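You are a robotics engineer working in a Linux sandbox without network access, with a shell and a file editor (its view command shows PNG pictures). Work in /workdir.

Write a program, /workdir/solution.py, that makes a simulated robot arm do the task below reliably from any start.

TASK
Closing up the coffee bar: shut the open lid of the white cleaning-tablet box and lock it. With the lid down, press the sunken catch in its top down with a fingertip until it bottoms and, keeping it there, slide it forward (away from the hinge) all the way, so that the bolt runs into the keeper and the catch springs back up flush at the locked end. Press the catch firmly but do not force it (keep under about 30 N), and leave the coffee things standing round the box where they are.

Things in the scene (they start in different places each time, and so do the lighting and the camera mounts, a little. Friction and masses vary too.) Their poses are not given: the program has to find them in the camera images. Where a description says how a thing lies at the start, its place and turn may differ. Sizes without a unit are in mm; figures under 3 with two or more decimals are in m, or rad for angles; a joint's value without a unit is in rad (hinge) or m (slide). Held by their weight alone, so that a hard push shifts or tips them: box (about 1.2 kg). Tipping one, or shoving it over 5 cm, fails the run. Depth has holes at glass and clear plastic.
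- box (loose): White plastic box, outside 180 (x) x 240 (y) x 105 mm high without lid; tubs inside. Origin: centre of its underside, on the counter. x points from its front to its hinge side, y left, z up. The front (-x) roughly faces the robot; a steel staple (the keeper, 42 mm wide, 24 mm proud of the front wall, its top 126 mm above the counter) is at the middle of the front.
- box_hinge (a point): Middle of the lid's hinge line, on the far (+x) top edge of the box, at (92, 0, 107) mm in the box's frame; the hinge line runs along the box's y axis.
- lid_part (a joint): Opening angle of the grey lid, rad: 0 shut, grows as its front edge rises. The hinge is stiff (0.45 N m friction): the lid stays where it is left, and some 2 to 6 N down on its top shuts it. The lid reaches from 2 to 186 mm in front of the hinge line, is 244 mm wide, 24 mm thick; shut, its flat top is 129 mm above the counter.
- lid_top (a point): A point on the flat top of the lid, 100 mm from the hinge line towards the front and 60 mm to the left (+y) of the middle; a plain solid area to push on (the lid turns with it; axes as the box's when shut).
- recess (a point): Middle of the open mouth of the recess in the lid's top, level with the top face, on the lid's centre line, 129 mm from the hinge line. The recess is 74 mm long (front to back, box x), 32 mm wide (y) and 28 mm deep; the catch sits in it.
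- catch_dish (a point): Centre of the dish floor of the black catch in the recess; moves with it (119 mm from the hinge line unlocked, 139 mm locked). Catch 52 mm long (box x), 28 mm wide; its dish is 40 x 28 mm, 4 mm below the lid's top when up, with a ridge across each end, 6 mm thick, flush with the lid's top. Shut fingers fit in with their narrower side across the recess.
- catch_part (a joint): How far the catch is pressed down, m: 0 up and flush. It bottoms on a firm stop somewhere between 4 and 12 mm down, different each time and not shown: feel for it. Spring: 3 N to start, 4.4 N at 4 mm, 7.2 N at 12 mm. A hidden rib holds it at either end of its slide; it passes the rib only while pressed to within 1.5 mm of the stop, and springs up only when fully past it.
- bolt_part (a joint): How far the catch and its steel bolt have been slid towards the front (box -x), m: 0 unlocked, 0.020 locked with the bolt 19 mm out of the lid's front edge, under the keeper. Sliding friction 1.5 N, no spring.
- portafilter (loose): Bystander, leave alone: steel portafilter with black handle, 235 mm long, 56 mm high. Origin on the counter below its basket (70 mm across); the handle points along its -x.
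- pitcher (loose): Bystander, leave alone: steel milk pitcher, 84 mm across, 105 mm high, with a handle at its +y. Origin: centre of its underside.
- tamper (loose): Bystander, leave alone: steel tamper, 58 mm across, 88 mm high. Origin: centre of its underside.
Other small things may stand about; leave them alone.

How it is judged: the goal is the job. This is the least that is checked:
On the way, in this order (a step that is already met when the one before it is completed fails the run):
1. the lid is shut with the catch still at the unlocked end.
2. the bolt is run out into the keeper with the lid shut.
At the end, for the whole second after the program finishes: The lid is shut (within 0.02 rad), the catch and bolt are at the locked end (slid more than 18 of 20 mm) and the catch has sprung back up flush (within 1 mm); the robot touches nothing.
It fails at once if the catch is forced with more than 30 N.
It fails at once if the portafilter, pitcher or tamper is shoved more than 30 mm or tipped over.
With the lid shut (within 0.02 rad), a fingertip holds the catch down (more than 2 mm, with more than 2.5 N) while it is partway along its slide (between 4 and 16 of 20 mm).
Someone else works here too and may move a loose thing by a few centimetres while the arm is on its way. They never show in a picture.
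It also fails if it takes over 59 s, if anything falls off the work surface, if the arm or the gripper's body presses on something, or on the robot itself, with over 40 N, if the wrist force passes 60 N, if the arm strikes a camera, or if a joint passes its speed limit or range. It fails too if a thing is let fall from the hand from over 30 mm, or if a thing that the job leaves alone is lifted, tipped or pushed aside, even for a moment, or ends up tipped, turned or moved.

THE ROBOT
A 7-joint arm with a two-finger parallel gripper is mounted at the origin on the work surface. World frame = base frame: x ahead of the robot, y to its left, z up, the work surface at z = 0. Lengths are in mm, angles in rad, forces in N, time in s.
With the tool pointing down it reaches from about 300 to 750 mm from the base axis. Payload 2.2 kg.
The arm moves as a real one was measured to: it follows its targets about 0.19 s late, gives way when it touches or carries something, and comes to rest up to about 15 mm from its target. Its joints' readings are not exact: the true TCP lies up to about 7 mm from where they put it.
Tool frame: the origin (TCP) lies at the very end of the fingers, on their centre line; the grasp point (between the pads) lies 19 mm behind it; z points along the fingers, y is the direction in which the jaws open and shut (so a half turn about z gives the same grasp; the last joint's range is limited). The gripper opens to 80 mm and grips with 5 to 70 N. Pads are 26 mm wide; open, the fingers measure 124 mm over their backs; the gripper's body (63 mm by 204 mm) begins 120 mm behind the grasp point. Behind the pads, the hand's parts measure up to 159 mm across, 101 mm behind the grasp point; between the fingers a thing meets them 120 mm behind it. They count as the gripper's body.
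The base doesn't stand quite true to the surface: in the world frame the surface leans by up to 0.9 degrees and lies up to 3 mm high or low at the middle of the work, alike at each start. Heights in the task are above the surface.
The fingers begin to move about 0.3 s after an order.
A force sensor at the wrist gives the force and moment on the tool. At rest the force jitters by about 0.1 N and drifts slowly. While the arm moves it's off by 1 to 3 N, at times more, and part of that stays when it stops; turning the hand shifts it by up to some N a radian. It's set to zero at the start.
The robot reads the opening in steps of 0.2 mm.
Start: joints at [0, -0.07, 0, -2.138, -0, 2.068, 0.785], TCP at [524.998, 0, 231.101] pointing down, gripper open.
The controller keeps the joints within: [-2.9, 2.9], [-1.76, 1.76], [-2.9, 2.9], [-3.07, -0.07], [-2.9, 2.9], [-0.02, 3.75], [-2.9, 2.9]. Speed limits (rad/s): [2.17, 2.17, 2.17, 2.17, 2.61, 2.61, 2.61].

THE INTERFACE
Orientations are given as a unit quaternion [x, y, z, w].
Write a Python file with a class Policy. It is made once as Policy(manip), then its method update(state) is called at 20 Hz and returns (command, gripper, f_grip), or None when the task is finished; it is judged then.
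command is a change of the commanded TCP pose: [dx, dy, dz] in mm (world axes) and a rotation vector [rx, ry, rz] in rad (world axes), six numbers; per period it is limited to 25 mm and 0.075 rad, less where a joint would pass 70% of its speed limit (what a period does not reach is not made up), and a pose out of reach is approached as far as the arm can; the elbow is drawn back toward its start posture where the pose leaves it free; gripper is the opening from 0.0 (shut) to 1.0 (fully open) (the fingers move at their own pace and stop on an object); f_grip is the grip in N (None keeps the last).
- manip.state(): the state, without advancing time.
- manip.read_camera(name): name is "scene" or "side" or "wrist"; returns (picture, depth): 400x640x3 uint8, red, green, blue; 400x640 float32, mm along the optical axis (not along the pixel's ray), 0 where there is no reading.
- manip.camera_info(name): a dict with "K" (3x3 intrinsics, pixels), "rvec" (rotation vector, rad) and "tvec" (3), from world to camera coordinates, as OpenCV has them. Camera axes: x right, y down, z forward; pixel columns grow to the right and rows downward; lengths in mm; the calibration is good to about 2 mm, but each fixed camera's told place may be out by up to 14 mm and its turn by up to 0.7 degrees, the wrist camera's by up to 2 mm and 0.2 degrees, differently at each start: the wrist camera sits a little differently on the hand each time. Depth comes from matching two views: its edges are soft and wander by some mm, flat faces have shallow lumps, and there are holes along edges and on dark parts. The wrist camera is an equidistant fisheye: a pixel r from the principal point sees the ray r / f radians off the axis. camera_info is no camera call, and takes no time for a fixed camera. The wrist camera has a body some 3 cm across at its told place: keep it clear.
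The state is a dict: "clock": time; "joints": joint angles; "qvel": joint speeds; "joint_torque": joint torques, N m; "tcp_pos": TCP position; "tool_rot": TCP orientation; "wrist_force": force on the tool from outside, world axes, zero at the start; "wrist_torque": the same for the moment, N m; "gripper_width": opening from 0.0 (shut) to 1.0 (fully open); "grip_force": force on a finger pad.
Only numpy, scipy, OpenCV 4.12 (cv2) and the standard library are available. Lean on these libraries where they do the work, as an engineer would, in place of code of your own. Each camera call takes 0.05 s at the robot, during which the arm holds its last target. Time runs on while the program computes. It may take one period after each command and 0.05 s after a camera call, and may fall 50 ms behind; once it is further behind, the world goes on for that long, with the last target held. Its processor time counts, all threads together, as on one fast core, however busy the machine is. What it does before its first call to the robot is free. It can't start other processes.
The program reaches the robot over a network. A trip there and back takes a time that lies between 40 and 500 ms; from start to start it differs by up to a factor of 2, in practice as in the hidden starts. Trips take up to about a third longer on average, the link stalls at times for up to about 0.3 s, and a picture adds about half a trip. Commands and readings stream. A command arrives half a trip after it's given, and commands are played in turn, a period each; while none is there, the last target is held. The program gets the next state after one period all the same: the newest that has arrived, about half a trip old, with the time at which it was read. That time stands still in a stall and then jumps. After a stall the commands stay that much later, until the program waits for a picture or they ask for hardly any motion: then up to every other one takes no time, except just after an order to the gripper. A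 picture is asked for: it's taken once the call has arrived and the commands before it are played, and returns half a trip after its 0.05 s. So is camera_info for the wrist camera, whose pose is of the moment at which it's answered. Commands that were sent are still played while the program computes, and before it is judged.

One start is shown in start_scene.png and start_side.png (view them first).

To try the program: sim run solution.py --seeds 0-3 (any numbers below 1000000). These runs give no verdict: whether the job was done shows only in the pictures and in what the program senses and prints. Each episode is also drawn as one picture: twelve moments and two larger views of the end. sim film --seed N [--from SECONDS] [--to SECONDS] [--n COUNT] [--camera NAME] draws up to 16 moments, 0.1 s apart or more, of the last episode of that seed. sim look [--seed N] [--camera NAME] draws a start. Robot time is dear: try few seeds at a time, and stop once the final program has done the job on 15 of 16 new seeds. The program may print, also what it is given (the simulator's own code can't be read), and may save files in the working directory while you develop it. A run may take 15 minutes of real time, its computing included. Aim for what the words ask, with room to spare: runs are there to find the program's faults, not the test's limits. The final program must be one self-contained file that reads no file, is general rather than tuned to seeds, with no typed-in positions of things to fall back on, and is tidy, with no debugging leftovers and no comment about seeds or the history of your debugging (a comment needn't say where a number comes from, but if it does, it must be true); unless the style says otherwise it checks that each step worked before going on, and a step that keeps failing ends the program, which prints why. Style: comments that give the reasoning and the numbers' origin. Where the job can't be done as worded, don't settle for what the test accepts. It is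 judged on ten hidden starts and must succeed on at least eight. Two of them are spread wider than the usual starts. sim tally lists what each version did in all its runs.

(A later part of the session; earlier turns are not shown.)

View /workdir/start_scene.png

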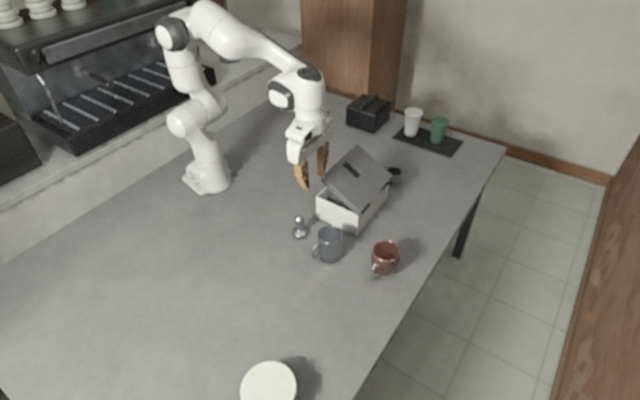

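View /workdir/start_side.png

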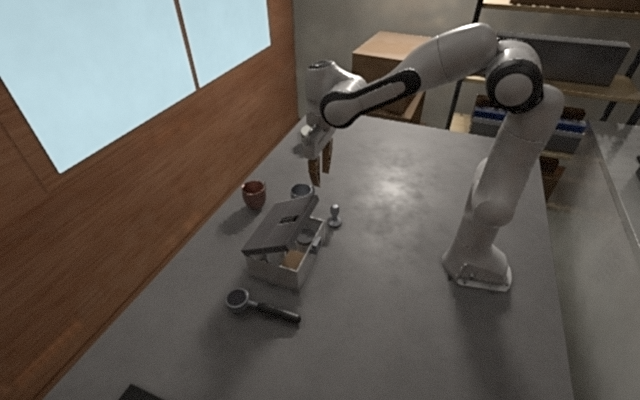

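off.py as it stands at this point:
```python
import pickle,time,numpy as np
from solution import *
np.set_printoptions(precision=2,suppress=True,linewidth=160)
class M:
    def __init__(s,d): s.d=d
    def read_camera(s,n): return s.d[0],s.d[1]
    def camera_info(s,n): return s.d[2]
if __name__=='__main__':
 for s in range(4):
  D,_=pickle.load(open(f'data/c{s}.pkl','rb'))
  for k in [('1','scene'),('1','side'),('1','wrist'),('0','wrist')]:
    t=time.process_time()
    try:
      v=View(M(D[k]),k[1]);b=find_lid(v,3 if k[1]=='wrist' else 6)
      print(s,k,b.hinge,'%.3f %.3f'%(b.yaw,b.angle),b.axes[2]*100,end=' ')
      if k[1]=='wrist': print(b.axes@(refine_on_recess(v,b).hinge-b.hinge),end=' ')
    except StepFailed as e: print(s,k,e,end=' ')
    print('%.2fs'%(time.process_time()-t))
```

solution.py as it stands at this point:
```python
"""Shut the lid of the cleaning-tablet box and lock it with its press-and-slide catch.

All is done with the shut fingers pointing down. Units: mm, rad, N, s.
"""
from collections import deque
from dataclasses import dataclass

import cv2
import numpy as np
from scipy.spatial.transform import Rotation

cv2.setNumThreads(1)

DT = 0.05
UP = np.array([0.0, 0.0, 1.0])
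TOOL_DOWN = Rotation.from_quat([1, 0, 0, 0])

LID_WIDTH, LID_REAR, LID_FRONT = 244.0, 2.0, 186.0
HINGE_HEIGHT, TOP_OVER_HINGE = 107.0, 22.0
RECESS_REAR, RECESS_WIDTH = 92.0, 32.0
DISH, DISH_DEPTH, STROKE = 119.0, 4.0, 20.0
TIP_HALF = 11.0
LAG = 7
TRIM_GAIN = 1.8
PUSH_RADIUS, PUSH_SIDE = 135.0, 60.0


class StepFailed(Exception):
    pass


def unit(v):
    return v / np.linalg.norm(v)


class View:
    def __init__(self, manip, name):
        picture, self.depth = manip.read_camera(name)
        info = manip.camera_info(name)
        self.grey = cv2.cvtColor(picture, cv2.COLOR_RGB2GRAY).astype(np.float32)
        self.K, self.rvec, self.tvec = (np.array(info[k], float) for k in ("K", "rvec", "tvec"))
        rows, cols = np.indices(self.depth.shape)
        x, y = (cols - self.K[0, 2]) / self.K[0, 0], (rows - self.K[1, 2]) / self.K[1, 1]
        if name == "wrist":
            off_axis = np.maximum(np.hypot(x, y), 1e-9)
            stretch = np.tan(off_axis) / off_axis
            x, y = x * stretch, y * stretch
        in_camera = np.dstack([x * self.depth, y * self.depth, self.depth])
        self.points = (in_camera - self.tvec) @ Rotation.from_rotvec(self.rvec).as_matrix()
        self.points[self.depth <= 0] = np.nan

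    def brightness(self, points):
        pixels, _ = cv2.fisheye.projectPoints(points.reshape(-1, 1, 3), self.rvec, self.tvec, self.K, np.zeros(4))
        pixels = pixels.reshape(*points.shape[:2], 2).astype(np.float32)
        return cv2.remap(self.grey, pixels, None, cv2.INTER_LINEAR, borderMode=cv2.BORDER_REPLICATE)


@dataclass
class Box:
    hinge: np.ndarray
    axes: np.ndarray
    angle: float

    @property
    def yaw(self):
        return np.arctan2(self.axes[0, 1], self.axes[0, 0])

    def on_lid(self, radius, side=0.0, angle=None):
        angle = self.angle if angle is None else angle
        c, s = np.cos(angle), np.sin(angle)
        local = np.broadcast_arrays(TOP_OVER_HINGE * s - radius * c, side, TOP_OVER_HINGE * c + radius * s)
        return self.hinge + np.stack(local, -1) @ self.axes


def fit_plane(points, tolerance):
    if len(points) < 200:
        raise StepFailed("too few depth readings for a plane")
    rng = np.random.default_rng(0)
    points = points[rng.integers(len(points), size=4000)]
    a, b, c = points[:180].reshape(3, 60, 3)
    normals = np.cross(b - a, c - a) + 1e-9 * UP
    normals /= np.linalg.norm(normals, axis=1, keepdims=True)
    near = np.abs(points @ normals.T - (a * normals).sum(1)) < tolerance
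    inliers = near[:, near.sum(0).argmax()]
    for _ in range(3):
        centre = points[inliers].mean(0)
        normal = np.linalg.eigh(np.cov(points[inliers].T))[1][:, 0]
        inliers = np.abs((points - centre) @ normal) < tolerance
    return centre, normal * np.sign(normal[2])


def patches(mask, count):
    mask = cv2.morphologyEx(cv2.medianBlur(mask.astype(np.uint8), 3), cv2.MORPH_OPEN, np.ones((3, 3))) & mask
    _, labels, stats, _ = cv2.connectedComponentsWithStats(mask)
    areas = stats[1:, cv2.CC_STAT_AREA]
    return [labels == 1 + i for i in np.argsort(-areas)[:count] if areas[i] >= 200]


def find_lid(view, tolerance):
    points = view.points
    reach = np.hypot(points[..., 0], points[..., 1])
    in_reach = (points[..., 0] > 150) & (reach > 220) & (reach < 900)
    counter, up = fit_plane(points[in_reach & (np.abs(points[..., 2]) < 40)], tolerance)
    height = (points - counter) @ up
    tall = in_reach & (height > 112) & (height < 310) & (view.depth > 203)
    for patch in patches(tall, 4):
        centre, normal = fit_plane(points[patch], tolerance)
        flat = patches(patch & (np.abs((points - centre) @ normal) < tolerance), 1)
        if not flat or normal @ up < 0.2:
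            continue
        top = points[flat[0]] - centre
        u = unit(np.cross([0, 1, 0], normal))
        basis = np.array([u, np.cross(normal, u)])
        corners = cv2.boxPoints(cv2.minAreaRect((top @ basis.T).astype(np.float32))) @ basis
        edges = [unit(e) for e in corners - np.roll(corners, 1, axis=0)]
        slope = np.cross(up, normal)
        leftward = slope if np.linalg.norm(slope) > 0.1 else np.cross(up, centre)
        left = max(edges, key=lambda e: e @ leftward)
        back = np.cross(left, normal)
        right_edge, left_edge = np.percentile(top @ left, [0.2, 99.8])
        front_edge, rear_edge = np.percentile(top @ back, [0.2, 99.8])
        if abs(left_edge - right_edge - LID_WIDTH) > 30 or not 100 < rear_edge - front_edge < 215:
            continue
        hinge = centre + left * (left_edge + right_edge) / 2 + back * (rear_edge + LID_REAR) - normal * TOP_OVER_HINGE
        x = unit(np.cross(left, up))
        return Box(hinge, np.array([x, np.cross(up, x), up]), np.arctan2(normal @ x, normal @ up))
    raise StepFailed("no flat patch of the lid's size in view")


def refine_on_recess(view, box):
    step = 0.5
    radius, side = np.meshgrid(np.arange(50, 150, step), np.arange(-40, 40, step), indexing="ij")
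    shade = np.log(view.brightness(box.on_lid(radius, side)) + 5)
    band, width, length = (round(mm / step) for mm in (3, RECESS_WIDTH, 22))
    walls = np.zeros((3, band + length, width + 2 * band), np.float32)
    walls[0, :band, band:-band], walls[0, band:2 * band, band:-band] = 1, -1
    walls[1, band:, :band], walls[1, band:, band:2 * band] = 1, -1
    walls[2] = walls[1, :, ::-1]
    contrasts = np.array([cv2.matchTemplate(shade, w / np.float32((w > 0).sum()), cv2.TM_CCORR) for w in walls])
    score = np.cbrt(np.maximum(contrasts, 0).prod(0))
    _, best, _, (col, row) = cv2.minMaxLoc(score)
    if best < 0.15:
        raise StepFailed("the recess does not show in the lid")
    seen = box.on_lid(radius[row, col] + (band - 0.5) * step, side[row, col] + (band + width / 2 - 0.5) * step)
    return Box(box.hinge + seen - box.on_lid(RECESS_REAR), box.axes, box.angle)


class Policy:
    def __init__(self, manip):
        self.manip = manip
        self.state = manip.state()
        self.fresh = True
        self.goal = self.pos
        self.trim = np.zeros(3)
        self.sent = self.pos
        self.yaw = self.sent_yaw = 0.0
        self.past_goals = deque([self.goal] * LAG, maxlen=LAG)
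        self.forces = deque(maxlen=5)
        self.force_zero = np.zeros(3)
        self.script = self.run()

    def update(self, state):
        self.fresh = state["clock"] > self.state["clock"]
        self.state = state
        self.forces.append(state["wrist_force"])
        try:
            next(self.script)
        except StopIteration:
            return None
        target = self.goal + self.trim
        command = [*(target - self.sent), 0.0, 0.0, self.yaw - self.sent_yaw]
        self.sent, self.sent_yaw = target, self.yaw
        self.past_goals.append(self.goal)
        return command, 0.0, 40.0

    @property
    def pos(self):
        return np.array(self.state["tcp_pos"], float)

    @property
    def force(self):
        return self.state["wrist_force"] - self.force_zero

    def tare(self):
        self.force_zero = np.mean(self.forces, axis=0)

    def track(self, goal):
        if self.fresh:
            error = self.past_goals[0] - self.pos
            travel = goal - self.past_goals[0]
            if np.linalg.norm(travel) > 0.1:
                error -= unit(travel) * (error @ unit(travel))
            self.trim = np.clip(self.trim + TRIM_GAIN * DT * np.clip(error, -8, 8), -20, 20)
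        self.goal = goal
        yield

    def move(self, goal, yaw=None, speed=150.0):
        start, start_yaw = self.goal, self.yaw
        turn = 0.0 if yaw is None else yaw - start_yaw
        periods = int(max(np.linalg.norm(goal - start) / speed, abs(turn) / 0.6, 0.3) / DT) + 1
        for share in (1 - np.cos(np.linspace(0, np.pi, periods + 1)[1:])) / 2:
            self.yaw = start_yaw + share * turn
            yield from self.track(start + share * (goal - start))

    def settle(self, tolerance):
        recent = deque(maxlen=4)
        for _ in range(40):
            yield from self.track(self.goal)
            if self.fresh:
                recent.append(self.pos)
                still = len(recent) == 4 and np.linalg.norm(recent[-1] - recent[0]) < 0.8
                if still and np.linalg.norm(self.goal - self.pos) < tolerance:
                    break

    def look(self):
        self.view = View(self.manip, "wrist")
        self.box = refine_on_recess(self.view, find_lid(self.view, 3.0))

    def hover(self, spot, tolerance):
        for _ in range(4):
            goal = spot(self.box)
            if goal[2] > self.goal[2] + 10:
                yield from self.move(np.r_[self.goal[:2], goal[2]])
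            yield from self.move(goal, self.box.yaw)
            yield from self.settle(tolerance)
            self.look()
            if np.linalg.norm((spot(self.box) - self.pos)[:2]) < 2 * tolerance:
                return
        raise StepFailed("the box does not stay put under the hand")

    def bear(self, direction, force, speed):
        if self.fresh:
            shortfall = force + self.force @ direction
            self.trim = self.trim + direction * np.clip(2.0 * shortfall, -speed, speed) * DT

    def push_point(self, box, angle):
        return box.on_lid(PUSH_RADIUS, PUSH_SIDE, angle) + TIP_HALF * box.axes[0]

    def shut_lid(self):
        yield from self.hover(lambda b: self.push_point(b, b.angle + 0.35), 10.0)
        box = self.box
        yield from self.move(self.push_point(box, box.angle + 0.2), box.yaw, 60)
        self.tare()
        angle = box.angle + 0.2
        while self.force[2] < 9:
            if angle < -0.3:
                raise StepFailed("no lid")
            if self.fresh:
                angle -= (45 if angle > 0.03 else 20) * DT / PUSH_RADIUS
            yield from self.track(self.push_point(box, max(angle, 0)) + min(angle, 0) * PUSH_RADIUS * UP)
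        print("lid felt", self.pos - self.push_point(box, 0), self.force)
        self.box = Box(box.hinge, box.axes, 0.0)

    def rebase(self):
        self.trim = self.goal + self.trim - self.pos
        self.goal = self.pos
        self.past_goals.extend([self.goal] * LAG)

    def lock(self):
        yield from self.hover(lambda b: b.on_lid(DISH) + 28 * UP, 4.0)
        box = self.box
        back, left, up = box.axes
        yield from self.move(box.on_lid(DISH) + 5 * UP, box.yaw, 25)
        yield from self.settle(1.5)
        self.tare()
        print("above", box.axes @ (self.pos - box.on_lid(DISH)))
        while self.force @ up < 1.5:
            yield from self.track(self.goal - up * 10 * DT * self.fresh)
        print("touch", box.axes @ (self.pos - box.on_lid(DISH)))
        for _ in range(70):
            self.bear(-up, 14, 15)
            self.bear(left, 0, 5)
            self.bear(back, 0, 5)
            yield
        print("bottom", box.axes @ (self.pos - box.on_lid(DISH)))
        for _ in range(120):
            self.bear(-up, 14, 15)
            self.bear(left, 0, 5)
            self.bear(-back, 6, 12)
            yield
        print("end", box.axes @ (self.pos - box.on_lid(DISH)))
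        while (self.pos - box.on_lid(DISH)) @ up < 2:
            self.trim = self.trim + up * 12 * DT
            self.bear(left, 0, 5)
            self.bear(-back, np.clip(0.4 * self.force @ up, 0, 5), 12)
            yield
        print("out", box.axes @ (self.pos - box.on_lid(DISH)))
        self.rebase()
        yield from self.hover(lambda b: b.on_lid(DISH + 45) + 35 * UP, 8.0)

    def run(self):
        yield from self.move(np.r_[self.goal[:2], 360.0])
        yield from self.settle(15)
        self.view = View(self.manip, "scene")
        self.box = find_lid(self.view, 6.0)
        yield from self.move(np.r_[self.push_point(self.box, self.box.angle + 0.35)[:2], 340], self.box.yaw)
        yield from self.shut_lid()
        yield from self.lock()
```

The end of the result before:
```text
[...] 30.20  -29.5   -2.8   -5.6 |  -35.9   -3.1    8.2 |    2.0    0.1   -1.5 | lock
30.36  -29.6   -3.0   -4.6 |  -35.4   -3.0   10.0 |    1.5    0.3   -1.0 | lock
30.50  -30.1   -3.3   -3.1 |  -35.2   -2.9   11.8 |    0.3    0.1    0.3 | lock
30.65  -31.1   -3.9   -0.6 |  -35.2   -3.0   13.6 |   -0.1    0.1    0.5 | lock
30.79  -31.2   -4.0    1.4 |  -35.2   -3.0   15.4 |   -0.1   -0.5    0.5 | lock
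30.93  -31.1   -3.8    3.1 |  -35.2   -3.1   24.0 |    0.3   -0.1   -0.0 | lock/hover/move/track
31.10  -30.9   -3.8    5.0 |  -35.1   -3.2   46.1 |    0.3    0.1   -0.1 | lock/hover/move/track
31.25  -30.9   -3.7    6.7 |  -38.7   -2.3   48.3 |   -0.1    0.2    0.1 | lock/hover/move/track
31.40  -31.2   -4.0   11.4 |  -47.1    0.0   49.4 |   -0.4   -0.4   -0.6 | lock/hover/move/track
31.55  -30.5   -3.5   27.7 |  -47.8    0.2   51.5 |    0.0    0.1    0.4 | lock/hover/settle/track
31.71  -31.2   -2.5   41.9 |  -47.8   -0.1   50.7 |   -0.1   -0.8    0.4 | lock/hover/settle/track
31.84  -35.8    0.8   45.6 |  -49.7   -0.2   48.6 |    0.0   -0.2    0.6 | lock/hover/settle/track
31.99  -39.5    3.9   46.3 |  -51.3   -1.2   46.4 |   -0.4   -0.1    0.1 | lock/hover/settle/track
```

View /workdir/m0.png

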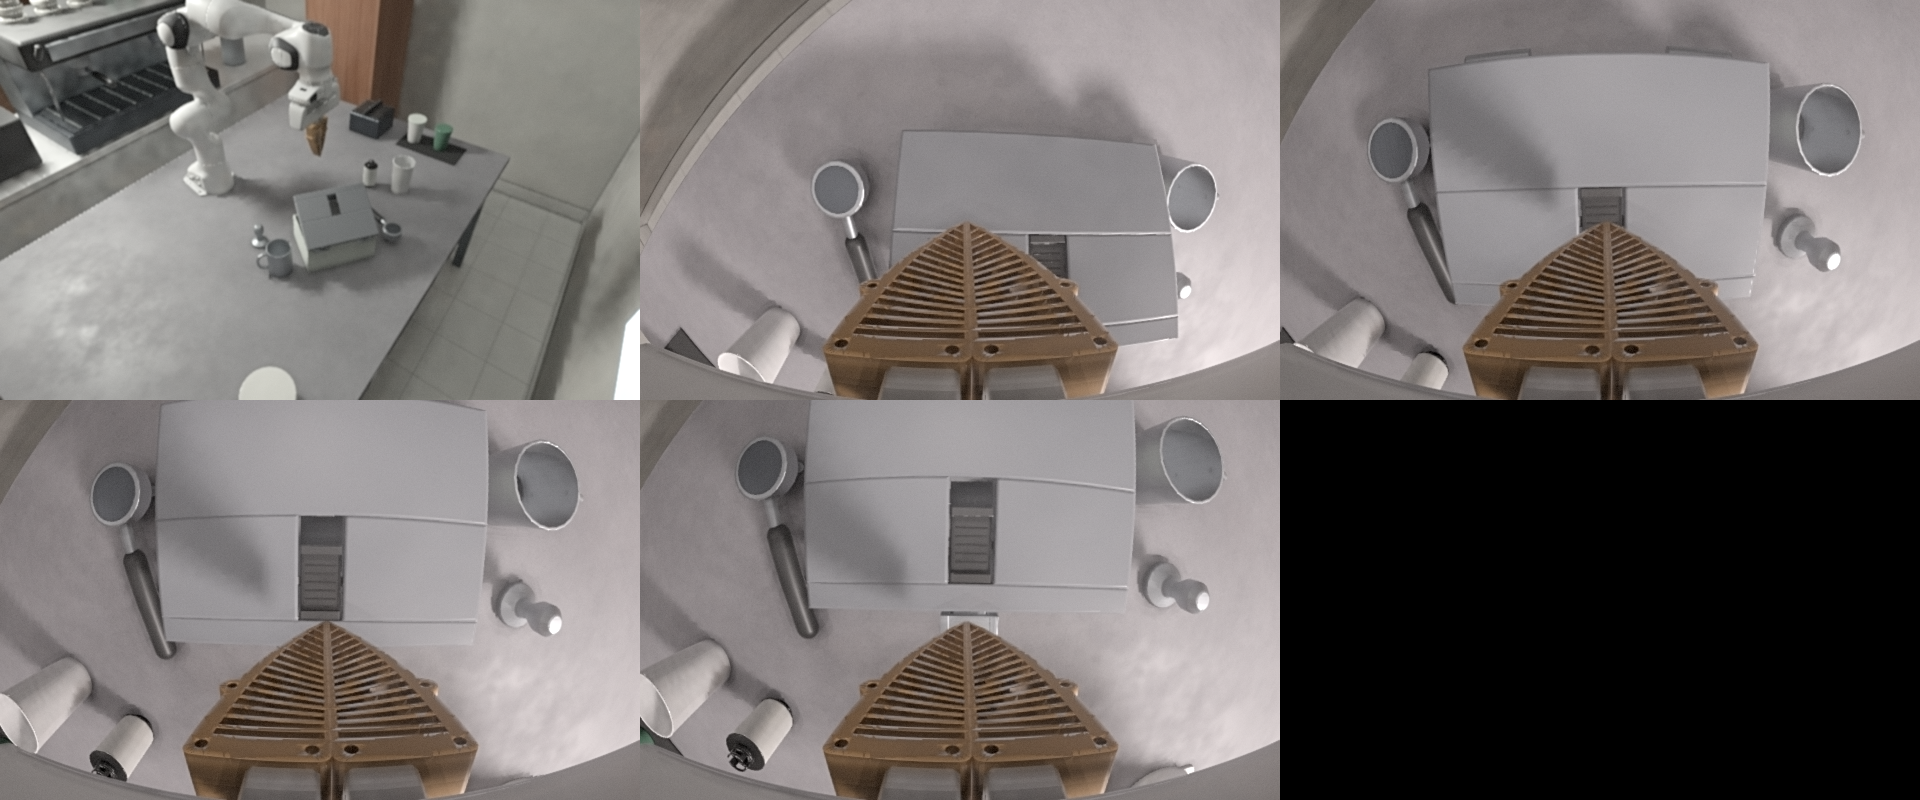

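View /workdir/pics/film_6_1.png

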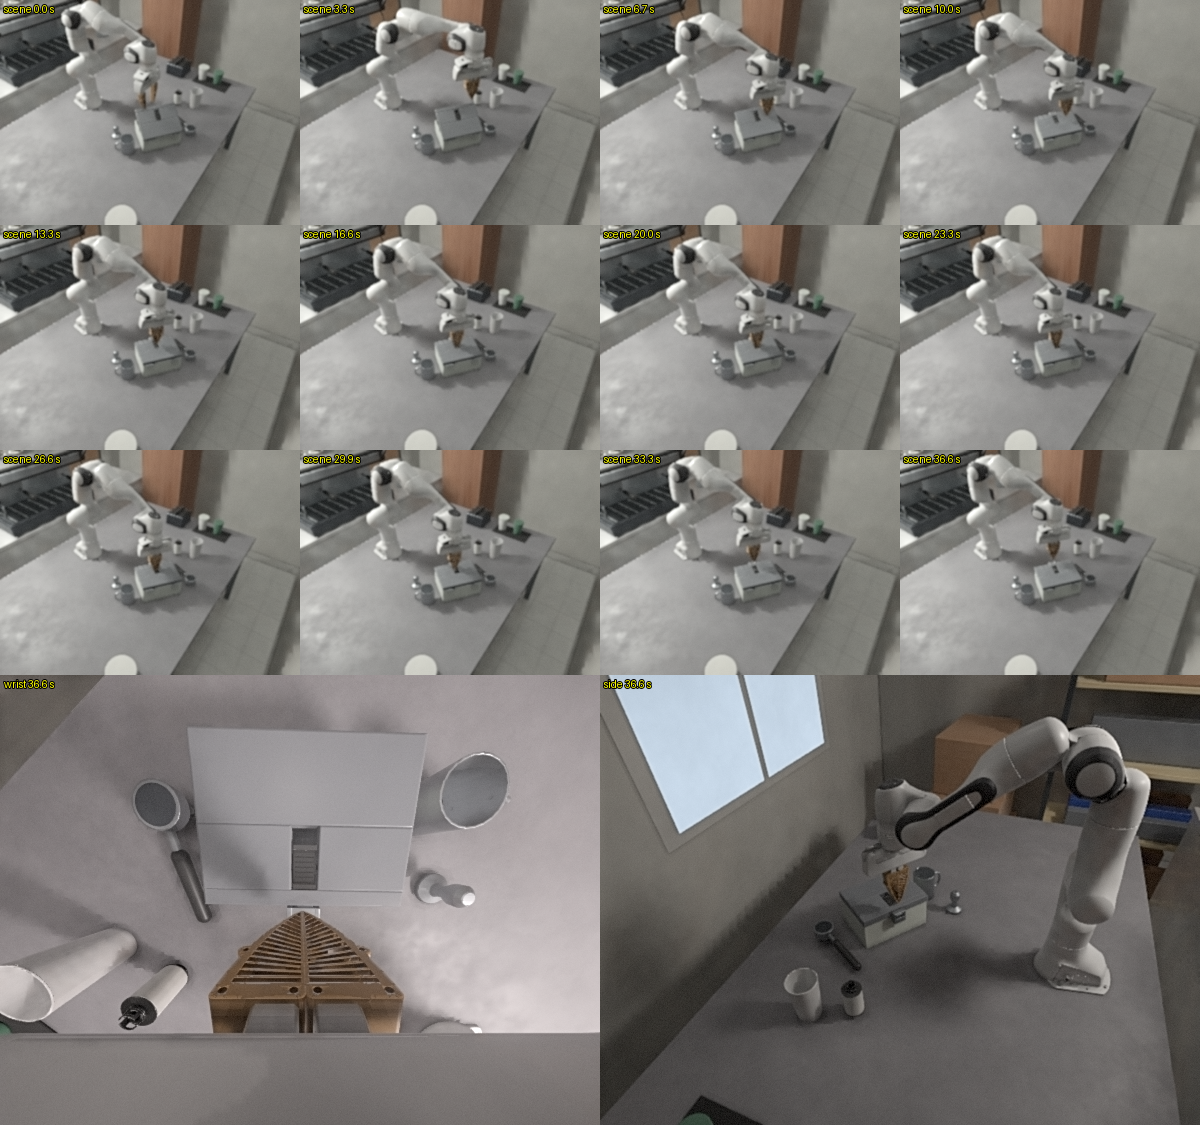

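```bash
cd /workdir; cat > ortho.py <<'E'
import sys
from off import *
rows=[]
for fn in sys.argv[1:]:
  log,views=pickle.load(open(fn,'rb'));o=[]
  for d in views:
    if d[4]!='wrist': continue
    v=View(M(d),'wrist');b=find_lid(v,3);b2=refine_on_recess(v,b)
    cam=-Rotation.from_rotvec(v.rvec).inv().apply(v.tvec)
    print(d[3]['tcp_pos'],cam,b.hinge,b2.hinge)
    r,s=np.meshgrid(np.arange(50,200,.33),np.arange(-40,40,.33),indexing='ij')
    o.append(v.brightness(b2.on_lid(r,s)))
    q=(v.points-b2.on_lid(0))@b2.axes.T
    if b2.angle<.05:
      print(np.array([np.median(q[(abs(q[...,1])<8)&(abs(-q[...,0]-x)<1.5)][:,2]) for x in range(84,176,3)]).round(1))
  rows.append(np.hstack(o))
w=max(r.shape[1] for r in rows)
cv2.imwrite('m0.png',np.vstack([np.pad(r,((0,0),(0,w-r.shape[1]))) for r in rows]))
E
python3 -W ignore ortho.py data/r1917.pkl
```

View /workdir/m0.png

```text
[673.34  18.45 225.22] [732.36 -17.56 410.15] [675.93 -64.53 111.34] [676.95 -65.64 110.41]
[580.46   5.71 158.72] [638.36 -31.86 343.7 ] [647.96 -40.68 110.11] [677.74 -63.89 110.31]
[  0.2   0.2   0.   -0.5  -0.2  -2.5  -2.8 133.4 143.9 150.7 150.4 150.9 150.3   nan   nan   nan   nan   nan   nan   nan   nan   nan   nan   nan   nan   nan
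   nan   nan   nan   nan   nan]
[540.1   34.17 166.01] [599.34  -1.79 350.88] [631.22 -27.8  110.72] [655.45 -46.75 110.91]
[-27.6  -2.6  -0.4  -3.4  -4.2  -3.8  -3.7  -3.5  -3.6  -3.7  -3.8  -3.4  -3.5  -3.2 140.7 112.6 157.4 157.2 157.4 156.6   nan   nan   nan   nan   nan   nan
   nan   nan   nan   nan   nan]
[523.05  54.85 167.14] [582.77  19.2  351.92] [613.75 -15.78 111.08] [640.63 -36.19 111.35]
[ -3.9  -3.7  -3.9  -3.7  -4.1  -3.9  -4.2  -3.8  -3.7  -4.   -1.8   0.1  -0.6  -0.3  -0.2  -0.3 151.2 135.8  80.2 158.5 157.8 157.4  -0.9   nan   nan   nan
   nan   nan   nan   nan   nan]
[ WARN:0@0.419] global loadsave.cpp:1063 imwrite_ Unsupported depth image for selected encoder is fallbacked to CV_8U.
```

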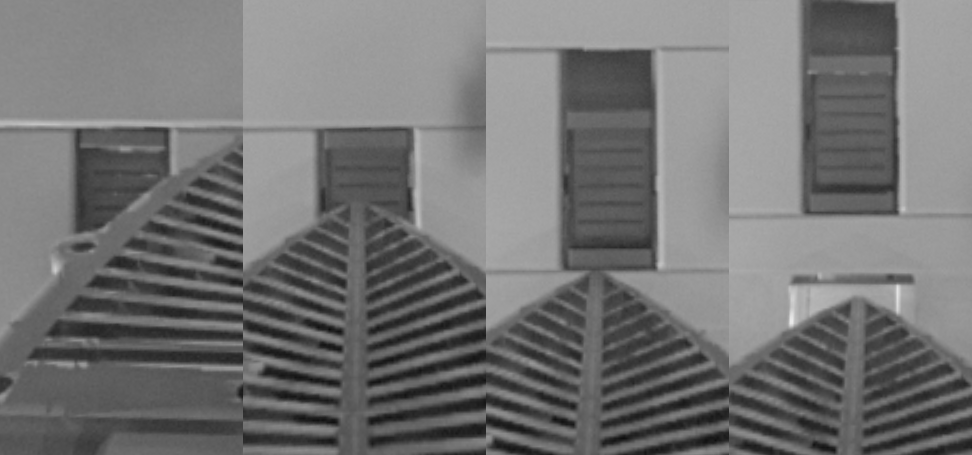

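```bash
cd /workdir; cat > solution.py <<'E'
"""Shut the lid of the cleaning-tablet box and lock it with its press-and-slide catch.

A fixed camera finds the box roughly. Before each contact the wrist camera finds it again from
just above the spot: that cancels the arm's own position error and shows if the box was moved.
The shut fingers push the lid down along its arc, then press and slide the catch by feel.
Each result is checked in a new wrist picture, and a step that did not work is tried again.

Units: mm, rad, N, s. A "radius" is a distance along the lid from the hinge line.
"""
from collections import deque
from dataclasses import dataclass, replace

import cv2
import numpy as np
from scipy.spatial.transform import Rotation

cv2.setNumThreads(1)  # processor time is counted over all threads

DT = 0.05
UP = np.array([0.0, 0.0, 1.0])

# The box, from the task's description.
LID_WIDTH, LID_REAR, LID_FRONT = 244.0, 2.0, 186.0
TOP_OVER_HINGE = 129.0 - 107.0
SHUT_ANGLE = 0.02
RECESS_REAR, RECESS_WIDTH, RECESS_DEPTH = 129.0 - 74.0 / 2, 32.0, 28.0
DISH, DISH_LENGTH, DISH_DEPTH = 119.0, 40.0, 4.0  # DISH: radius of its centre, unlocked
CATCH_LENGTH, STROKE = 52.0, 20.0
MIN_PRESS, MAX_PRESS = 4.0, 12.0

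# The shut fingertip, measured in the wrist camera's depth, is a wedge: 22 mm along tool x and
# 18 mm along tool y at 16 mm from its end (the deepest it goes in). So tool x is laid along
# box x, which leaves 7 mm to each side of the recess and 9 mm to each ridge of the dish.
TIP_HALF = 11.0
HAND_RANGE = 203.0  # the fingertips are 197 mm from the wrist camera; nearer points are the hand

# The lid is pushed in line with the task's plain area, but further out for a longer lever. The
# spot is still over 40 mm from the recess and from the lid's edges.
PUSH_RADIUS, PUSH_SIDE = 135.0, 60.0
TRAVEL_HEIGHT = 350.0  # even an upright lid reaches only 107 + 186 = 293 mm

TOUCH_FORCE = 1.5  # half the spring's 3 N preload; the sensor jitters by about 0.3 N at low speed
LID_FORCE = 9.0    # the hinge takes 6 N at most, so this is the lid on its rim
PRESS_FORCE = 14.0  # twice the spring's 7.2 N at most, under half the 30 N limit
SLIDE_FORCE = 7.0  # twice the 3.5 N felt in sliding; about a quarter of the pressed box's 26 N load

# Measured on the arm: the readings trail the commands by about 7 periods, joint friction leaves
# it up to 9 mm short, and in contact it yields about 2 mm per N. With these gains both loops
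# cross over below 2 rad/s, which is stable up to twice that delay.
LAG = 7
TRIM_GAIN = 1.8   # mm/s per mm
FORCE_GAIN = 3.0  # mm/s per N

MAX_FAILURES = 3
LAST_START = 43.0  # an attempt takes up to about 15 s and the job is allowed 59 s


class StepFailed(Exception):
    """A step did not do what it should have; the message says why."""


def unit(v):
    return v / np.linalg.norm(v)


# ------------------------------------------------------------------------------- perception

class View:
    """One picture, with a world point for each pixel (NaN for holes and for the hand)."""

    def __init__(self, manip, name):
        picture, depth = manip.read_camera(name)
        info = manip.camera_info(name)
        self.grey = cv2.cvtColor(picture, cv2.COLOR_RGB2GRAY).astype(np.float32)
        self.K, self.rvec, self.tvec = (np.array(info[k], float) for k in ("K", "rvec", "tvec"))
        rows, cols = np.indices(depth.shape)
        x, y = (cols - self.K[0, 2]) / self.K[0, 0], (rows - self.K[1, 2]) / self.K[1, 1]
        if name == "wrist":  # equidistant fisheye: the image radius is the angle, not its tangent
            off_axis = np.maximum(np.hypot(x, y), 1e-9)
            stretch = np.tan(off_axis) / off_axis
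            x, y = x * stretch, y * stretch
        in_camera = np.dstack([x * depth, y * depth, depth])
        self.points = (in_camera - self.tvec) @ Rotation.from_rotvec(self.rvec).as_matrix()
        self.points[np.linalg.norm(in_camera, axis=2) < HAND_RANGE] = np.nan

    def brightness(self, grid):
        """Grey levels of a wrist picture at a grid of world points."""
        pixels, _ = cv2.fisheye.projectPoints(grid.reshape(-1, 1, 3), self.rvec, self.tvec, self.K, np.zeros(4))
        pixels = pixels.reshape(*grid.shape[:2], 2).astype(np.float32)
        return cv2.remap(self.grey, pixels, None, cv2.INTER_LINEAR, borderMode=cv2.BORDER_REPLICATE)


@dataclass
class Box:
    hinge: np.ndarray  # middle of the hinge line
    axes: np.ndarray   # rows: the box's x (front to hinge), y (left) and z, in the world
    angle: float       # opening of the lid

    @property
    def yaw(self):
        return np.arctan2(self.axes[0, 1], self.axes[0, 0])

    def on_lid(self, radius, side=0.0, angle=None):
        """World point(s) on the lid's top, at its present opening or at the one given."""
        angle = self.angle if angle is None else angle
        c, s = np.cos(angle), np.sin(angle)
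        local = np.broadcast_arrays(TOP_OVER_HINGE * s - radius * c, side, TOP_OVER_HINGE * c + radius * s)
        return self.hinge + np.stack(local, -1) @ self.axes

    def push_point(self, angle=None):
        """TCP for pushing the lid: it is the fingertip's front edge that meets the slope."""
        return self.on_lid(PUSH_RADIUS, PUSH_SIDE, angle) + TIP_HALF * self.axes[0]

    def above(self, point, clearance):
        """The place over a point that clears the lid's highest edge."""
        return np.r_[point[:2], self.on_lid(LID_FRONT)[2] + clearance]


def fit_plane(points, tolerance):
    """Centre and upward normal of the dominant plane (RANSAC, then least squares)."""
    if len(points) < 200:
        raise StepFailed("too few depth readings to fit a plane")
    points = points[np.random.default_rng(0).integers(len(points), size=4000)]
    a, b, c = points[:180].reshape(3, 60, 3)
    normals = np.cross(b - a, c - a) + 1e-9 * UP
    normals /= np.linalg.norm(normals, axis=1, keepdims=True)
    near = np.abs(points @ normals.T - (a * normals).sum(1)) < tolerance
    inliers = near[:, near.sum(0).argmax()]
    for _ in range(3):
        centre = points[inliers].mean(0)
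        normal = np.linalg.eigh(np.cov(points[inliers].T))[1][:, 0]
        inliers = np.abs((points - centre) @ normal) < tolerance
    return centre, normal * np.sign(normal[2])


def patches(mask, count):
    """The largest connected patches of a mask, with specks and thin bridges removed."""
    solid = cv2.morphologyEx(cv2.medianBlur(mask.astype(np.uint8), 3), cv2.MORPH_OPEN, np.ones((3, 3)))
    _, labels, stats, _ = cv2.connectedComponentsWithStats(solid & mask)
    areas = stats[1:, cv2.CC_STAT_AREA]
    return [labels == 1 + i for i in np.argsort(-areas)[:count] if areas[i] >= 200]


def find_lid(view, tolerance):
    """The box, from the plane and outline of its lid; tolerance is the depth's roughness."""
    points = view.points
    # Ahead of the robot, clear of its base, and out to its 750 mm reach plus most of a box.
    reach = np.hypot(points[..., 0], points[..., 1])
    in_reach = (points[..., 0] > 150) & (reach > 220) & (reach < 920)
    counter, up = fit_plane(points[in_reach & (np.abs(points[..., 2]) < 40)], tolerance)
    # At any opening the lid's top is higher than the box and the coffee things (105 mm).
    height = (points - counter) @ up
    for patch in patches(in_reach & (height > 112) & (height < 310), 4):
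        centre, normal = fit_plane(points[patch], tolerance)
        flat = patches(patch & (np.abs((points - centre) @ normal) < tolerance), 1)
        if not flat or normal @ up < 0.2:
            continue
        top = points[flat[0]] - centre
        u = unit(np.cross([0, 1, 0], normal))
        basis = np.array([u, np.cross(normal, u)])
        corners = cv2.boxPoints(cv2.minAreaRect((top @ basis.T).astype(np.float32))) @ basis
        edges = np.array([unit(e) for e in corners - np.roll(corners, 1, axis=0)])
        # An open lid slopes down to its hinge; a shut one has it on the side away from the robot.
        slope = np.cross(up, normal)
        leftward = slope if np.linalg.norm(slope) > 0.1 else np.cross(up, centre)
        left = edges[np.argmax(edges @ leftward)]
        back = np.cross(left, normal)
        right_edge, left_edge = np.percentile(top @ left, [0.2, 99.8])
        front_edge, rear_edge = np.percentile(top @ back, [0.2, 99.8])
        # The fingers may hide the front of the lid, so only its sides and rear edge place it.
        if abs(left_edge - right_edge - LID_WIDTH) > 30 or not 100 < rear_edge - front_edge < LID_FRONT + 30:
            continue
        hinge = centre + left * (left_edge + right_edge) / 2 + back * (rear_edge + LID_REAR) - normal * TOP_OVER_HINGE
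        x = unit(np.cross(left, up))
        return Box(hinge, np.array([x, np.cross(up, x), up]), np.arctan2(normal @ x, normal @ up))
    raise StepFailed("no flat patch of the lid's size is in view")


def refine_on_recess(view, box):
    """Correct the box's place, by up to 8 mm, from the rear end of the recess in a wrist picture.

    Depth edges wander by some mm; the picture's edges do not. The rear end is the part that the
    fingers never hide. All three of its edges must go from light to dark, unlike a shadow's.
    """
    step, search, band, length = 0.5, 8.0, 3.0, 20.0
    half = RECESS_WIDTH / 2 + band + search
    radius, side = np.meshgrid(RECESS_REAR + np.arange(-band - search, length + search, step) + step / 2,
                               np.arange(-half, half, step) + step / 2, indexing="ij")
    shade = np.log(view.brightness(box.on_lid(radius, side)) + 5)  # ratios: blind to the lighting
    b, width, rows = (round(mm / step) for mm in (band, RECESS_WIDTH, length))
    edges = np.zeros((3, b + rows, width + 2 * b), np.float32)
    edges[0, :b, b:-b], edges[0, b:2 * b, b:-b] = 1, -1
    edges[1, b:, :b], edges[1, b:, b:2 * b] = 1, -1
    edges[2] = edges[1, :, ::-1]
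    contrasts = np.array([cv2.matchTemplate(shade, e, cv2.TM_CCORR) / (e > 0).sum() for e in edges])
    _, best, _, (col, row) = cv2.minMaxLoc(np.cbrt(np.maximum(contrasts, 0).prod(0)))
    if best < 0.15:  # glare on the catch: the outline is then the better measure
        return box
    seen = box.on_lid(RECESS_REAR + row * step - search, col * step - search)
    return replace(box, hinge=box.hinge + seen - box.on_lid(RECESS_REAR))


def measure_catch(view, box):
    """How far the catch in the shut lid is slid and sunk, from the depth along its centre line."""
    x, y, z = ((view.points.reshape(-1, 3) - box.on_lid(DISH)) @ box.axes.T).T
    strip = (np.abs(y) < 9) & (x < CATCH_LENGTH / 2) & (x > -CATCH_LENGTH / 2 - STROKE)
    forward, depth = -x[strip], -z[strip]
    slides = np.arange(STROKE + 1)
    from_centre = np.abs(forward - slides[:, None])
    profiles = np.select([from_centre < DISH_LENGTH / 2, from_centre < CATCH_LENGTH / 2],
                         [DISH_DEPTH, 0.0], RECESS_DEPTH)
    best = np.abs(depth - profiles).sum(1).argmin()
    floor = depth[from_centre[best] < DISH_LENGTH / 2 - 4]  # clear of the ridges' soft edges
    if len(floor) < 20:
        raise StepFailed("the catch gives too few depth readings")
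    return slides[best], np.median(floor) - DISH_DEPTH


# ------------------------------------------------------------------------------------ policy

class Policy:
    """The job is a generator, run(), that yields once a period after setting goal, trim and yaw."""

    def __init__(self, manip):
        self.manip = manip
        self.state = manip.state()
        self.fresh = True              # False while the link stalls and the state is a repeat
        self.goal = self.pos           # where the TCP should be
        self.trim = np.zeros(3)        # added to the goal to overcome joint friction
        self.sent = self.pos           # the target commanded so far
        self.yaw = self.sent_yaw = 0.0  # the tool starts pointing down with its x along world x
        self.opening = 1.0
        self.past_goals = deque([self.goal] * LAG, maxlen=LAG)
        self.places = deque([self.pos], maxlen=5)
        self.forces = deque([self.state["wrist_force"]], maxlen=5)
        self.force_zero = np.zeros(3)
        self.view = self.box = None    # the latest wrist picture and estimate
        self.lid_touch = None          # the TCP's reading when it bore on the shut lid
        self.slid = 0.0                # how far the catch was last seen to be slid
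        self.script = self.run()

    def update(self, state):
        self.fresh = state["clock"] > self.state["clock"]
        self.state = state
        if self.fresh:
            self.places.append(self.pos)
            self.forces.append(state["wrist_force"])
        try:
            next(self.script)
        except StopIteration:
            return None
        target = self.goal + self.trim
        command = [*(target - self.sent), 0.0, 0.0, self.yaw - self.sent_yaw]
        self.sent, self.sent_yaw = target, self.yaw
        self.past_goals.append(self.goal)
        return command, self.opening, 40.0  # a firm grip makes the two fingers one stiff tip

    # ---- sensing

    @property
    def pos(self):
        return np.array(self.state["tcp_pos"], float)

    @property
    def force(self):
        return self.state["wrist_force"] - self.force_zero

    @property
    def steady_force(self):
        """The force without the spike of an impact, for deciding that a move has ended."""
        return np.median(self.forces, axis=0) - self.force_zero

    @property
    def drift(self):
        """How far the TCP moved over the last five readings (0.2 s)."""
        return np.linalg.norm(self.places[-1] - self.places[0])

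    def tare(self):
        self.force_zero = np.mean(self.forces, axis=0)

    def look(self):
        self.view = View(self.manip, "wrist")
        self.box = refine_on_recess(self.view, find_lid(self.view, tolerance=3.0))

    # ---- moving

    def periods(self, seconds, complaint):
        """Count out the periods allowed for a step, which fails if it uses them all."""
        yield from range(round(seconds / DT))
        raise StepFailed(complaint)

    def track(self, goal):
        """Set the goal of a slow move and integrate the arm's error into the trim."""
        if self.fresh:
            error = self.past_goals[0] - self.pos
            travel = goal - self.past_goals[0]
            if np.linalg.norm(travel) > 0.1:  # along the path an error is only lag, or contact
                error -= unit(travel) * (error @ unit(travel))
            self.trim = np.clip(self.trim + TRIM_GAIN * DT * np.clip(error, -8, 8), -20, 20)
        self.goal = goal

    def bear(self, forward, down):
        """Shift the goal towards pushing with these forces, and with none across the recess."""
        if self.fresh:
            excess = self.box.axes @ self.force - [forward, 0.0, down]
            self.goal = self.goal + np.clip(FORCE_GAIN * excess, -18, 18) @ self.box.axes * DT

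    def move(self, goal, yaw=None, speed=150.0):
        """A straight move with a smooth start and stop, at this mean speed and up to 0.6 rad/s."""
        start, start_yaw = self.goal, self.yaw
        turn = 0.0 if yaw is None else yaw - start_yaw
        count = int(max(np.linalg.norm(goal - start) / speed, abs(turn) / 0.6, 0.3) / DT) + 1
        for share in (1 - np.cos(np.linspace(0, np.pi, count + 1)[1:])) / 2:
            self.goal, self.yaw = start + share * (goal - start), start_yaw + share * turn
            yield

    def settle(self, tolerance):
        """Let the arm catch up, then trim until it rests near the goal (height matters less)."""
        for _ in range(LAG + 2):
            yield
        for _ in self.periods(4, "the arm does not come to rest at its goal"):
            error = self.goal - self.pos
            if self.drift < 0.8 and np.linalg.norm(error[:2]) < tolerance and abs(error[2]) < tolerance + 2:
                return
            self.track(self.goal)
            yield

    def rise(self, height):
        if height > self.goal[2] + 5:
            yield from self.move(np.r_[self.goal[:2], height])

    def hover(self, spot, tolerance):
        """Go to spot(box) and look from there, until the picture agrees with where the hand is."""
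        for _ in range(4):
            goal = spot(self.box)
            yield from self.rise(goal[2])
            yield from self.move(goal, self.box.yaw)
            yield from self.settle(tolerance)
            self.look()
            if np.linalg.norm((spot(self.box) - self.pos)[:2]) < 15 and abs(self.box.yaw - self.yaw) < 0.1:
                return
        raise StepFailed("the box does not stay put under the hand")

    # ---- the steps of the job

    def find_box(self):
        """Find the box with a fixed camera and bring the hand over it."""
        yield from self.rise(TRAVEL_HEIGHT)
        yield from self.settle(15.0)
        self.opening = 0.0  # only now: at the start the open lid may be right beside the fingers
        try:
            self.box = find_lid(View(self.manip, "scene"), tolerance=6.0)
        except StepFailed:
            self.box = find_lid(View(self.manip, "side"), tolerance=6.0)
        yield from self.move(np.r_[self.box.push_point()[:2], TRAVEL_HEIGHT], self.box.yaw)

    def shut_lid(self):
        """Push the lid down along its arc, so that the finger does not drag the box."""
        yield from self.hover(lambda box: box.above(box.push_point(), 30), 10.0)
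        box = self.box
        self.tare()
        angle = box.angle + 10 / PUSH_RADIUS  # join the arc 10 mm off the lid
        yield from self.move(box.push_point(angle), box.yaw, speed=70.0)
        for _ in self.periods(9, "the lid was not felt to shut"):
            if np.linalg.norm(self.steady_force) > LID_FORCE:
                break
            if self.pos[2] < box.push_point(0.0)[2] - 15:
                raise StepFailed("the finger missed the lid")
            if self.fresh:  # slower for the landing on the rim, and from there on straight down
                angle -= (45.0 if angle > 0.03 else 20.0) * DT / PUSH_RADIUS
                self.track(box.push_point(max(angle, 0.0)) + min(angle, 0.0) * PUSH_RADIUS * UP)
            yield
        touch = self.pos
        if touch[2] > box.push_point(0.0)[2] + 10:
            raise StepFailed("the lid stopped short of shut")
        self.box, self.lid_touch = replace(box, angle=0.0), touch

    def press_catch(self):
        """Check that the lid is shut, put the fingertip in the dish and press it on to its stop."""
        yield from self.hover(lambda box: box.above(box.on_lid(DISH + self.slid), 32), 5.0)
        if self.box.angle > SHUT_ANGLE:
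            self.lid_touch = None
            raise StepFailed(f"the lid is still {self.box.angle:.2f} rad open")
        up = self.box.axes[2]
        yield from self.move(self.box.on_lid(DISH + self.slid) + 6 * up, self.box.yaw, speed=45.0)
        yield from self.settle(2.0)
        self.tare()
        for _ in self.periods(5, "the catch was not felt"):
            if self.steady_force @ up > TOUCH_FORCE:
                break
            if (self.lid_touch - self.pos) @ up > DISH_DEPTH + MAX_PRESS + 5:
                raise StepFailed("the finger missed the catch")
            if self.fresh:
                self.track(self.goal - 12.0 * DT * up)
            yield
        for _ in self.periods(5, "the catch did not bottom"):
            # Far more than the spring can give, yet no more travel: this is the stop.
            if self.steady_force @ up > PRESS_FORCE - 3 and self.drift < 0.5:
                break
            self.bear(0.0, PRESS_FORCE)
            yield
        # Measured from where the lid was felt, so that the camera's error in height drops out.
        if (self.lid_touch - self.pos) @ up < DISH_DEPTH + MIN_PRESS / 2:
            raise StepFailed("the finger came down beside the dish")

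    def slide_catch(self):
        """Hold the catch on its stop and draw it forward until it will go no further."""
        back, start = self.box.axes[0], self.pos
        stalled = 0
        for _ in range(round(7 / DT)):
            travel = (start - self.pos) @ back + self.slid
            blocked = self.steady_force @ back > SLIDE_FORCE - 1.5 and self.drift < 0.4
            stalled = stalled + 1 if blocked else 0
            # A stall short of the full stroke may be only sticking, and is given 1.5 s.
            if stalled >= (3 if travel > STROKE - 1 else 30):
                return
            # A slipping fingertip gains 9 mm before the ridge; beyond that the box is moving.
            if travel > STROKE + DISH_LENGTH / 2 - TIP_HALF + 4:
                return
            self.bear(SLIDE_FORCE, PRESS_FORCE)
            yield

    def release_catch(self):
        """Let the catch rise under the finger, without drawing it back or skating on it."""
        back, _, up = self.box.axes
        # The bolt has no spring, so the forward push can be taken off first.
        for _ in range(round(1.5 / DT)):
            if self.force @ back < SLIDE_FORCE / 2:
                break
            self.bear(0.0, PRESS_FORCE)
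            yield
        for _ in self.periods(5, "the finger did not come out of the recess"):
            if (self.pos - self.lid_touch) @ up > 0:
                return
            self.bear(0.0, -PRESS_FORCE)  # a pull is never met: a steady rise, free sideways
            yield

    def check_locked(self):
        yield from self.hover(lambda box: box.above(box.on_lid(DISH + STROKE), 55), 8.0)
        self.slid, sunk = measure_catch(self.view, self.box)
        # The catch can be up only at either end; the rib holds it at least 4 - 1.5 mm down.
        if self.slid < 0.75 * STROKE or sunk > 1.25 or self.box.angle > SHUT_ANGLE:
            raise StepFailed(f"not locked: the catch is slid {self.slid:.0f} mm and sunk {sunk:.1f} mm, "
                             f"the lid is at {self.box.angle:.3f} rad")

    def run(self):
        for _ in range(MAX_FAILURES):
            try:
                if self.lid_touch is None:
                    yield from self.find_box()
                    yield from self.shut_lid()
                yield from self.press_catch()
                yield from self.slide_catch()
                yield from self.release_catch()
                yield from self.check_locked()
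                print("The lid is shut and locked, and the catch is up.")
                return
            except StepFailed as failure:
                print(f"Step failed: {failure}.")
            yield from self.rise(min(self.pos[2] + 40, TRAVEL_HEIGHT))
            if self.state["clock"] > LAST_START:
                print("Giving up: no time is left for another attempt.")
                return
        print(f"Giving up after {MAX_FAILURES} failed attempts.")
E
python3 - <<'E'
import re
s=open('/workdir/solution.py').read()
s=s.replace('''def find_lid(view, tolerance):
    """The box, from the plane and outline of its lid; tolerance is the depth's roughness."""''','''def find_lid(view, tolerance, earlier=None):
    """The box, from the plane and outline of its lid; tolerance is the depth's roughness."""''')
s=s.replace('''        # An open lid slopes down to its hinge; a shut one has it on the side away from the robot.
        slope = np.cross(up, normal)
        leftward = slope if np.linalg.norm(slope) > 0.1 else np.cross(up, centre)
''','''        # An open lid slopes down to its hinge. A level one has the hinge on the side where it
        # was seen earlier or, failing that, on the side away from the robot.
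        leftward = np.cross(up, normal)
        if np.linalg.norm(leftward) < 0.1:
            leftward = earlier.axes[1] if earlier else np.cross(up, centre)
''')
s=s.replace('tolerance=3.0)','3.0, self.box)').replace('tolerance=6.0)','6.0, self.box)')
open('/workdir/solution.py','w').write(s)
h=open('/workdir/hooks.py').read()
h+='''
def wrap(n):
    def f(s):
        t=s.state['clock']
        yield from getattr(Base,n)(s)
        b=s.box
        print('  [%.1f] %s'%(s.state['clock'],n),b.axes@(s.pos-b.on_lid(DISH,0,0)),'F',b.axes@s.force, measure_catch(s.view,b) if n=='check_locked' else '')
    setattr(Policy,n,f)
for n in 'shut_lid press_catch slide_catch release_catch check_locked'.split(): wrap(n)
_fb=Base.find_box
def fb(s):
    yield from _fb(s); print('  coarse dish',s.box.on_lid(DISH,0,0),'%.3f %.3f'%(s.box.yaw,s.box.angle))
Policy.find_box=fb
_rf=refine_on_recess
def refine_on_recess(v,b):
    c=_rf(v,b); print('  ref',(b.axes@(c.hinge-b.hinge))[:2] if c is not b else 'NONE',end=''); return c
'''
open('/workdir/hooks.py','w').write(h)
E
cat solution.py hooks.py > dev.py; sim run dev.py --seeds 0-3
```

```text
seed 0: ran (42.55 s, 0.23 s of it while the program computed)
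  peaks (forces smoothed over 0.04 s; joint_speed as a share of its limit): {'wrist_N': 18.13, 'joint_speed': 0.31}
  printed:
      coarse dish [441.34 -10.02 146.32] -0.152 0.869
      ref [-0.32 -0.5 ]  [2.9] dish [453.9  -20.99 131.77] yaw -0.171 ang 0.866 err [ 1.07 -1.36 -2.01]
      [9.0] shut_lid [-6.08 60.08 -2.67] F [-3.56 -1.23 10.01] 
      ref [1. 0.]  [12.0] dish [456.9  -18.17 130.13] yaw -0.176 ang 0.001 err [-2.37 -1.41  0.3 ]
    Step failed: the arm does not come to rest at its goal.
      ref [ 0.5 -0. ]  [18.9] dish [455.82 -18.59 129.15] yaw -0.177 ang 0.001 err [-3.09  0.39  4.43]
      [25.3] press_catch [  1.9    0.37 -16.43] F [-3.98 -0.39 13.36] 
      [31.7] slide_catch [-31.18   0.2  -16.45] F [ 5.06  0.28 13.86] 
      [36.5] release_catch [-34.9   -1.05   0.49] F [ 0.39  0.02 -0.25] 
      ref [ 0.5 -1. ]  [37.9] dish [441.59 -17.75 130.31] yaw -0.171 ang 0.001 err [ 4.8   0.67 -3.6 ]
      ref [ 1. -1.]  [40.7] dish [442.48 -17.94 130.59] yaw -0.169 ang 0.000 err [-2.32  0.24  0.85]
      [40.7] check_locked [-23.19  -0.27  55.79] F [-0.15 -0.04 -0.29] (np.float64(20.0), np.float64(-0.3510830046576032))
    The lid is shut and locked, and the catch is up.
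    data/r4891.pkl
seed 1: ran (36.89 s, 0.16 s of it while the program computed)
  peaks (forces smoothed over 0.04 s; joint_speed as a share of its limit): {'wrist_N': 16.24, 'joint_speed': 0.37}
  printed:
      coarse dish [579.57  11.13 125.03] -0.661 0.579
      ref [ 1.26 -0.5 ]  [4.1] dish [582.42   7.19 133.07] yaw -0.653 ang 0.570 err [-0.15 -0.5  -3.9 ]
      [8.9] shut_lid [-9.01 57.18 -4.79] F [-2.49 -2.71  9.77] 
      ref [ 1.5 -1. ]  [11.6] dish [582.52   7.56 131.75] yaw -0.653 ang 0.000 err [-2.58  0.88  0.27]
    Step failed: the arm does not come to rest at its goal.
      ref [ 2.  -0.5]  [18.4] dish [582.68   7.72 131.24] yaw -0.651 ang 0.000 err [-0.85  0.27  2.77]
      [25.0] press_catch [  1.5    1.48 -19.56] F [-2.57 -1.91 12.82] 
      [29.3] slide_catch [-19.95   1.63 -19.65] F [ 6.04 -0.34 13.17] 
      [34.0] release_catch [-19.49   0.74  -2.3 ] F [ 0.44 -0.2  -0.05] 
      ref [ 1.5 -1. ]  [35.0] dish [582.04   7.53 132.14] yaw -0.648 ang -0.000 err [ 5.11  0.45 -2.14]
      [35.0] check_locked [-15.54   3.82  51.76] F [-0.02 -0.09 -0.22] (np.float64(19.0), np.float64(-0.4694796924461482))
    The lid is shut and locked, and the catch is up.
    data/r46589.pkl
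seed 2: ran (33.63 s, 0.17 s of it while the program computed)
  peaks (forces smoothed over 0.04 s; joint_speed as a share of its limit): {'wrist_N': 15.83, 'joint_speed': 0.22}
  printed:
      coarse dish [564.98  80.47 132.62] 0.059 0.540
      ref [ 0.85 -0.5 ]  [4.0] dish [570.26  67.11 129.38] yaw 0.058 ang 0.547 err [-0.93  1.   -2.64]
      [8.4] shut_lid [-8.77 59.07 -0.41] F [-3.22 -1.21  9.91] 
      ref [ 0.5 -1. ]  [10.1] dish [569.74  69.55 128.56] yaw 0.057 ang 0.000 err [ 3.57 -1.89  0.34]
    Step failed: the arm does not come to rest at its goal.
      ref [ 0.5 -1. ]  [17.0] dish [569.29  68.33 128.19] yaw 0.057 ang 0.000 err [2.17 0.57 2.08]
      [21.7] press_catch [ 0.75  0.06 -9.4 ] F [-3.52 -0.24 12.8 ] 
      [26.4] slide_catch [-20.51   0.39  -9.57] F [ 5.74 -0.05 13.04] 
      [30.6] release_catch [-22.07  -0.63   0.7 ] F [-0.66 -0.2  -0.07] 
      ref [ 0.5 -1.5]  [31.9] dish [569.58  67.64 128.67] yaw 0.058 ang 0.000 err [ 3.7   0.68 -2.64]
      [31.9] check_locked [-16.45   0.75  51.91] F [-0.3  -0.12 -0.23] (np.float64(20.0), np.float64(-0.4338650519456486))
    The lid is shut and locked, and the catch is up.
    data/r78751.pkl
seed 3: ran (32.67 s, 0.17 s of it while the program computed)
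  peaks (forces smoothed over 0.04 s; joint_speed as a share of its limit): {'wrist_N': 15.8, 'joint_speed': 0.31}
  printed:
      coarse dish [590.93 -56.3  112.88] 0.112 0.547
      ref [ 0.  -0.5]  [3.6] dish [597.82 -61.78 130.09] yaw 0.086 ang 0.541 err [ 0.04 -1.64 -2.37]
      [8.1] shut_lid [-9.28 60.26 -1.66] F [-3.12  0.39  9.48] 
      ref [ 0.5 -1. ]  [10.6] dish [598.63 -61.68 129.13] yaw 0.095 ang 0.001 err [-0.41  1.49 -0.45]
      [16.2] press_catch [  1.31  -0.27 -13.39] F [-3.69  0.57 12.46] 
      [22.0] slide_catch [-32.06  -0.01 -13.66] F [ 4.88  0.15 13.71] 
      [26.2] release_catch [-34.86  -0.    -0.19] F [-0.04  0.09  0.21] 
      ref [ 0.5 -1.5]  [27.7] dish [583.15 -64.1  128.96] yaw 0.088 ang 0.001 err [ 4.34  0.23 -2.17]
      ref [-0.  -1.5]  [30.8] dish [583.01 -64.27 129.1 ] yaw 0.090 ang 0.001 err [-3.68  0.38  0.86]
      [30.8] check_locked [-23.57   0.51  56.05] F [-0.11 -0.04  0.12] (np.float64(20.0), np.float64(-0.30984026232806894))
    The lid is shut and locked, and the catch is up.
    data/r94819.pkl
seed 0 drawn, picture: /workdir/pics/film_10_0.png
seed 1 drawn, picture: /workdir/pics/film_10_1.png
seed 2 drawn, picture: /workdir/pics/film_10_2.png
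seed 3 drawn, picture: /workdir/pics/film_10_3.png
4 run
```

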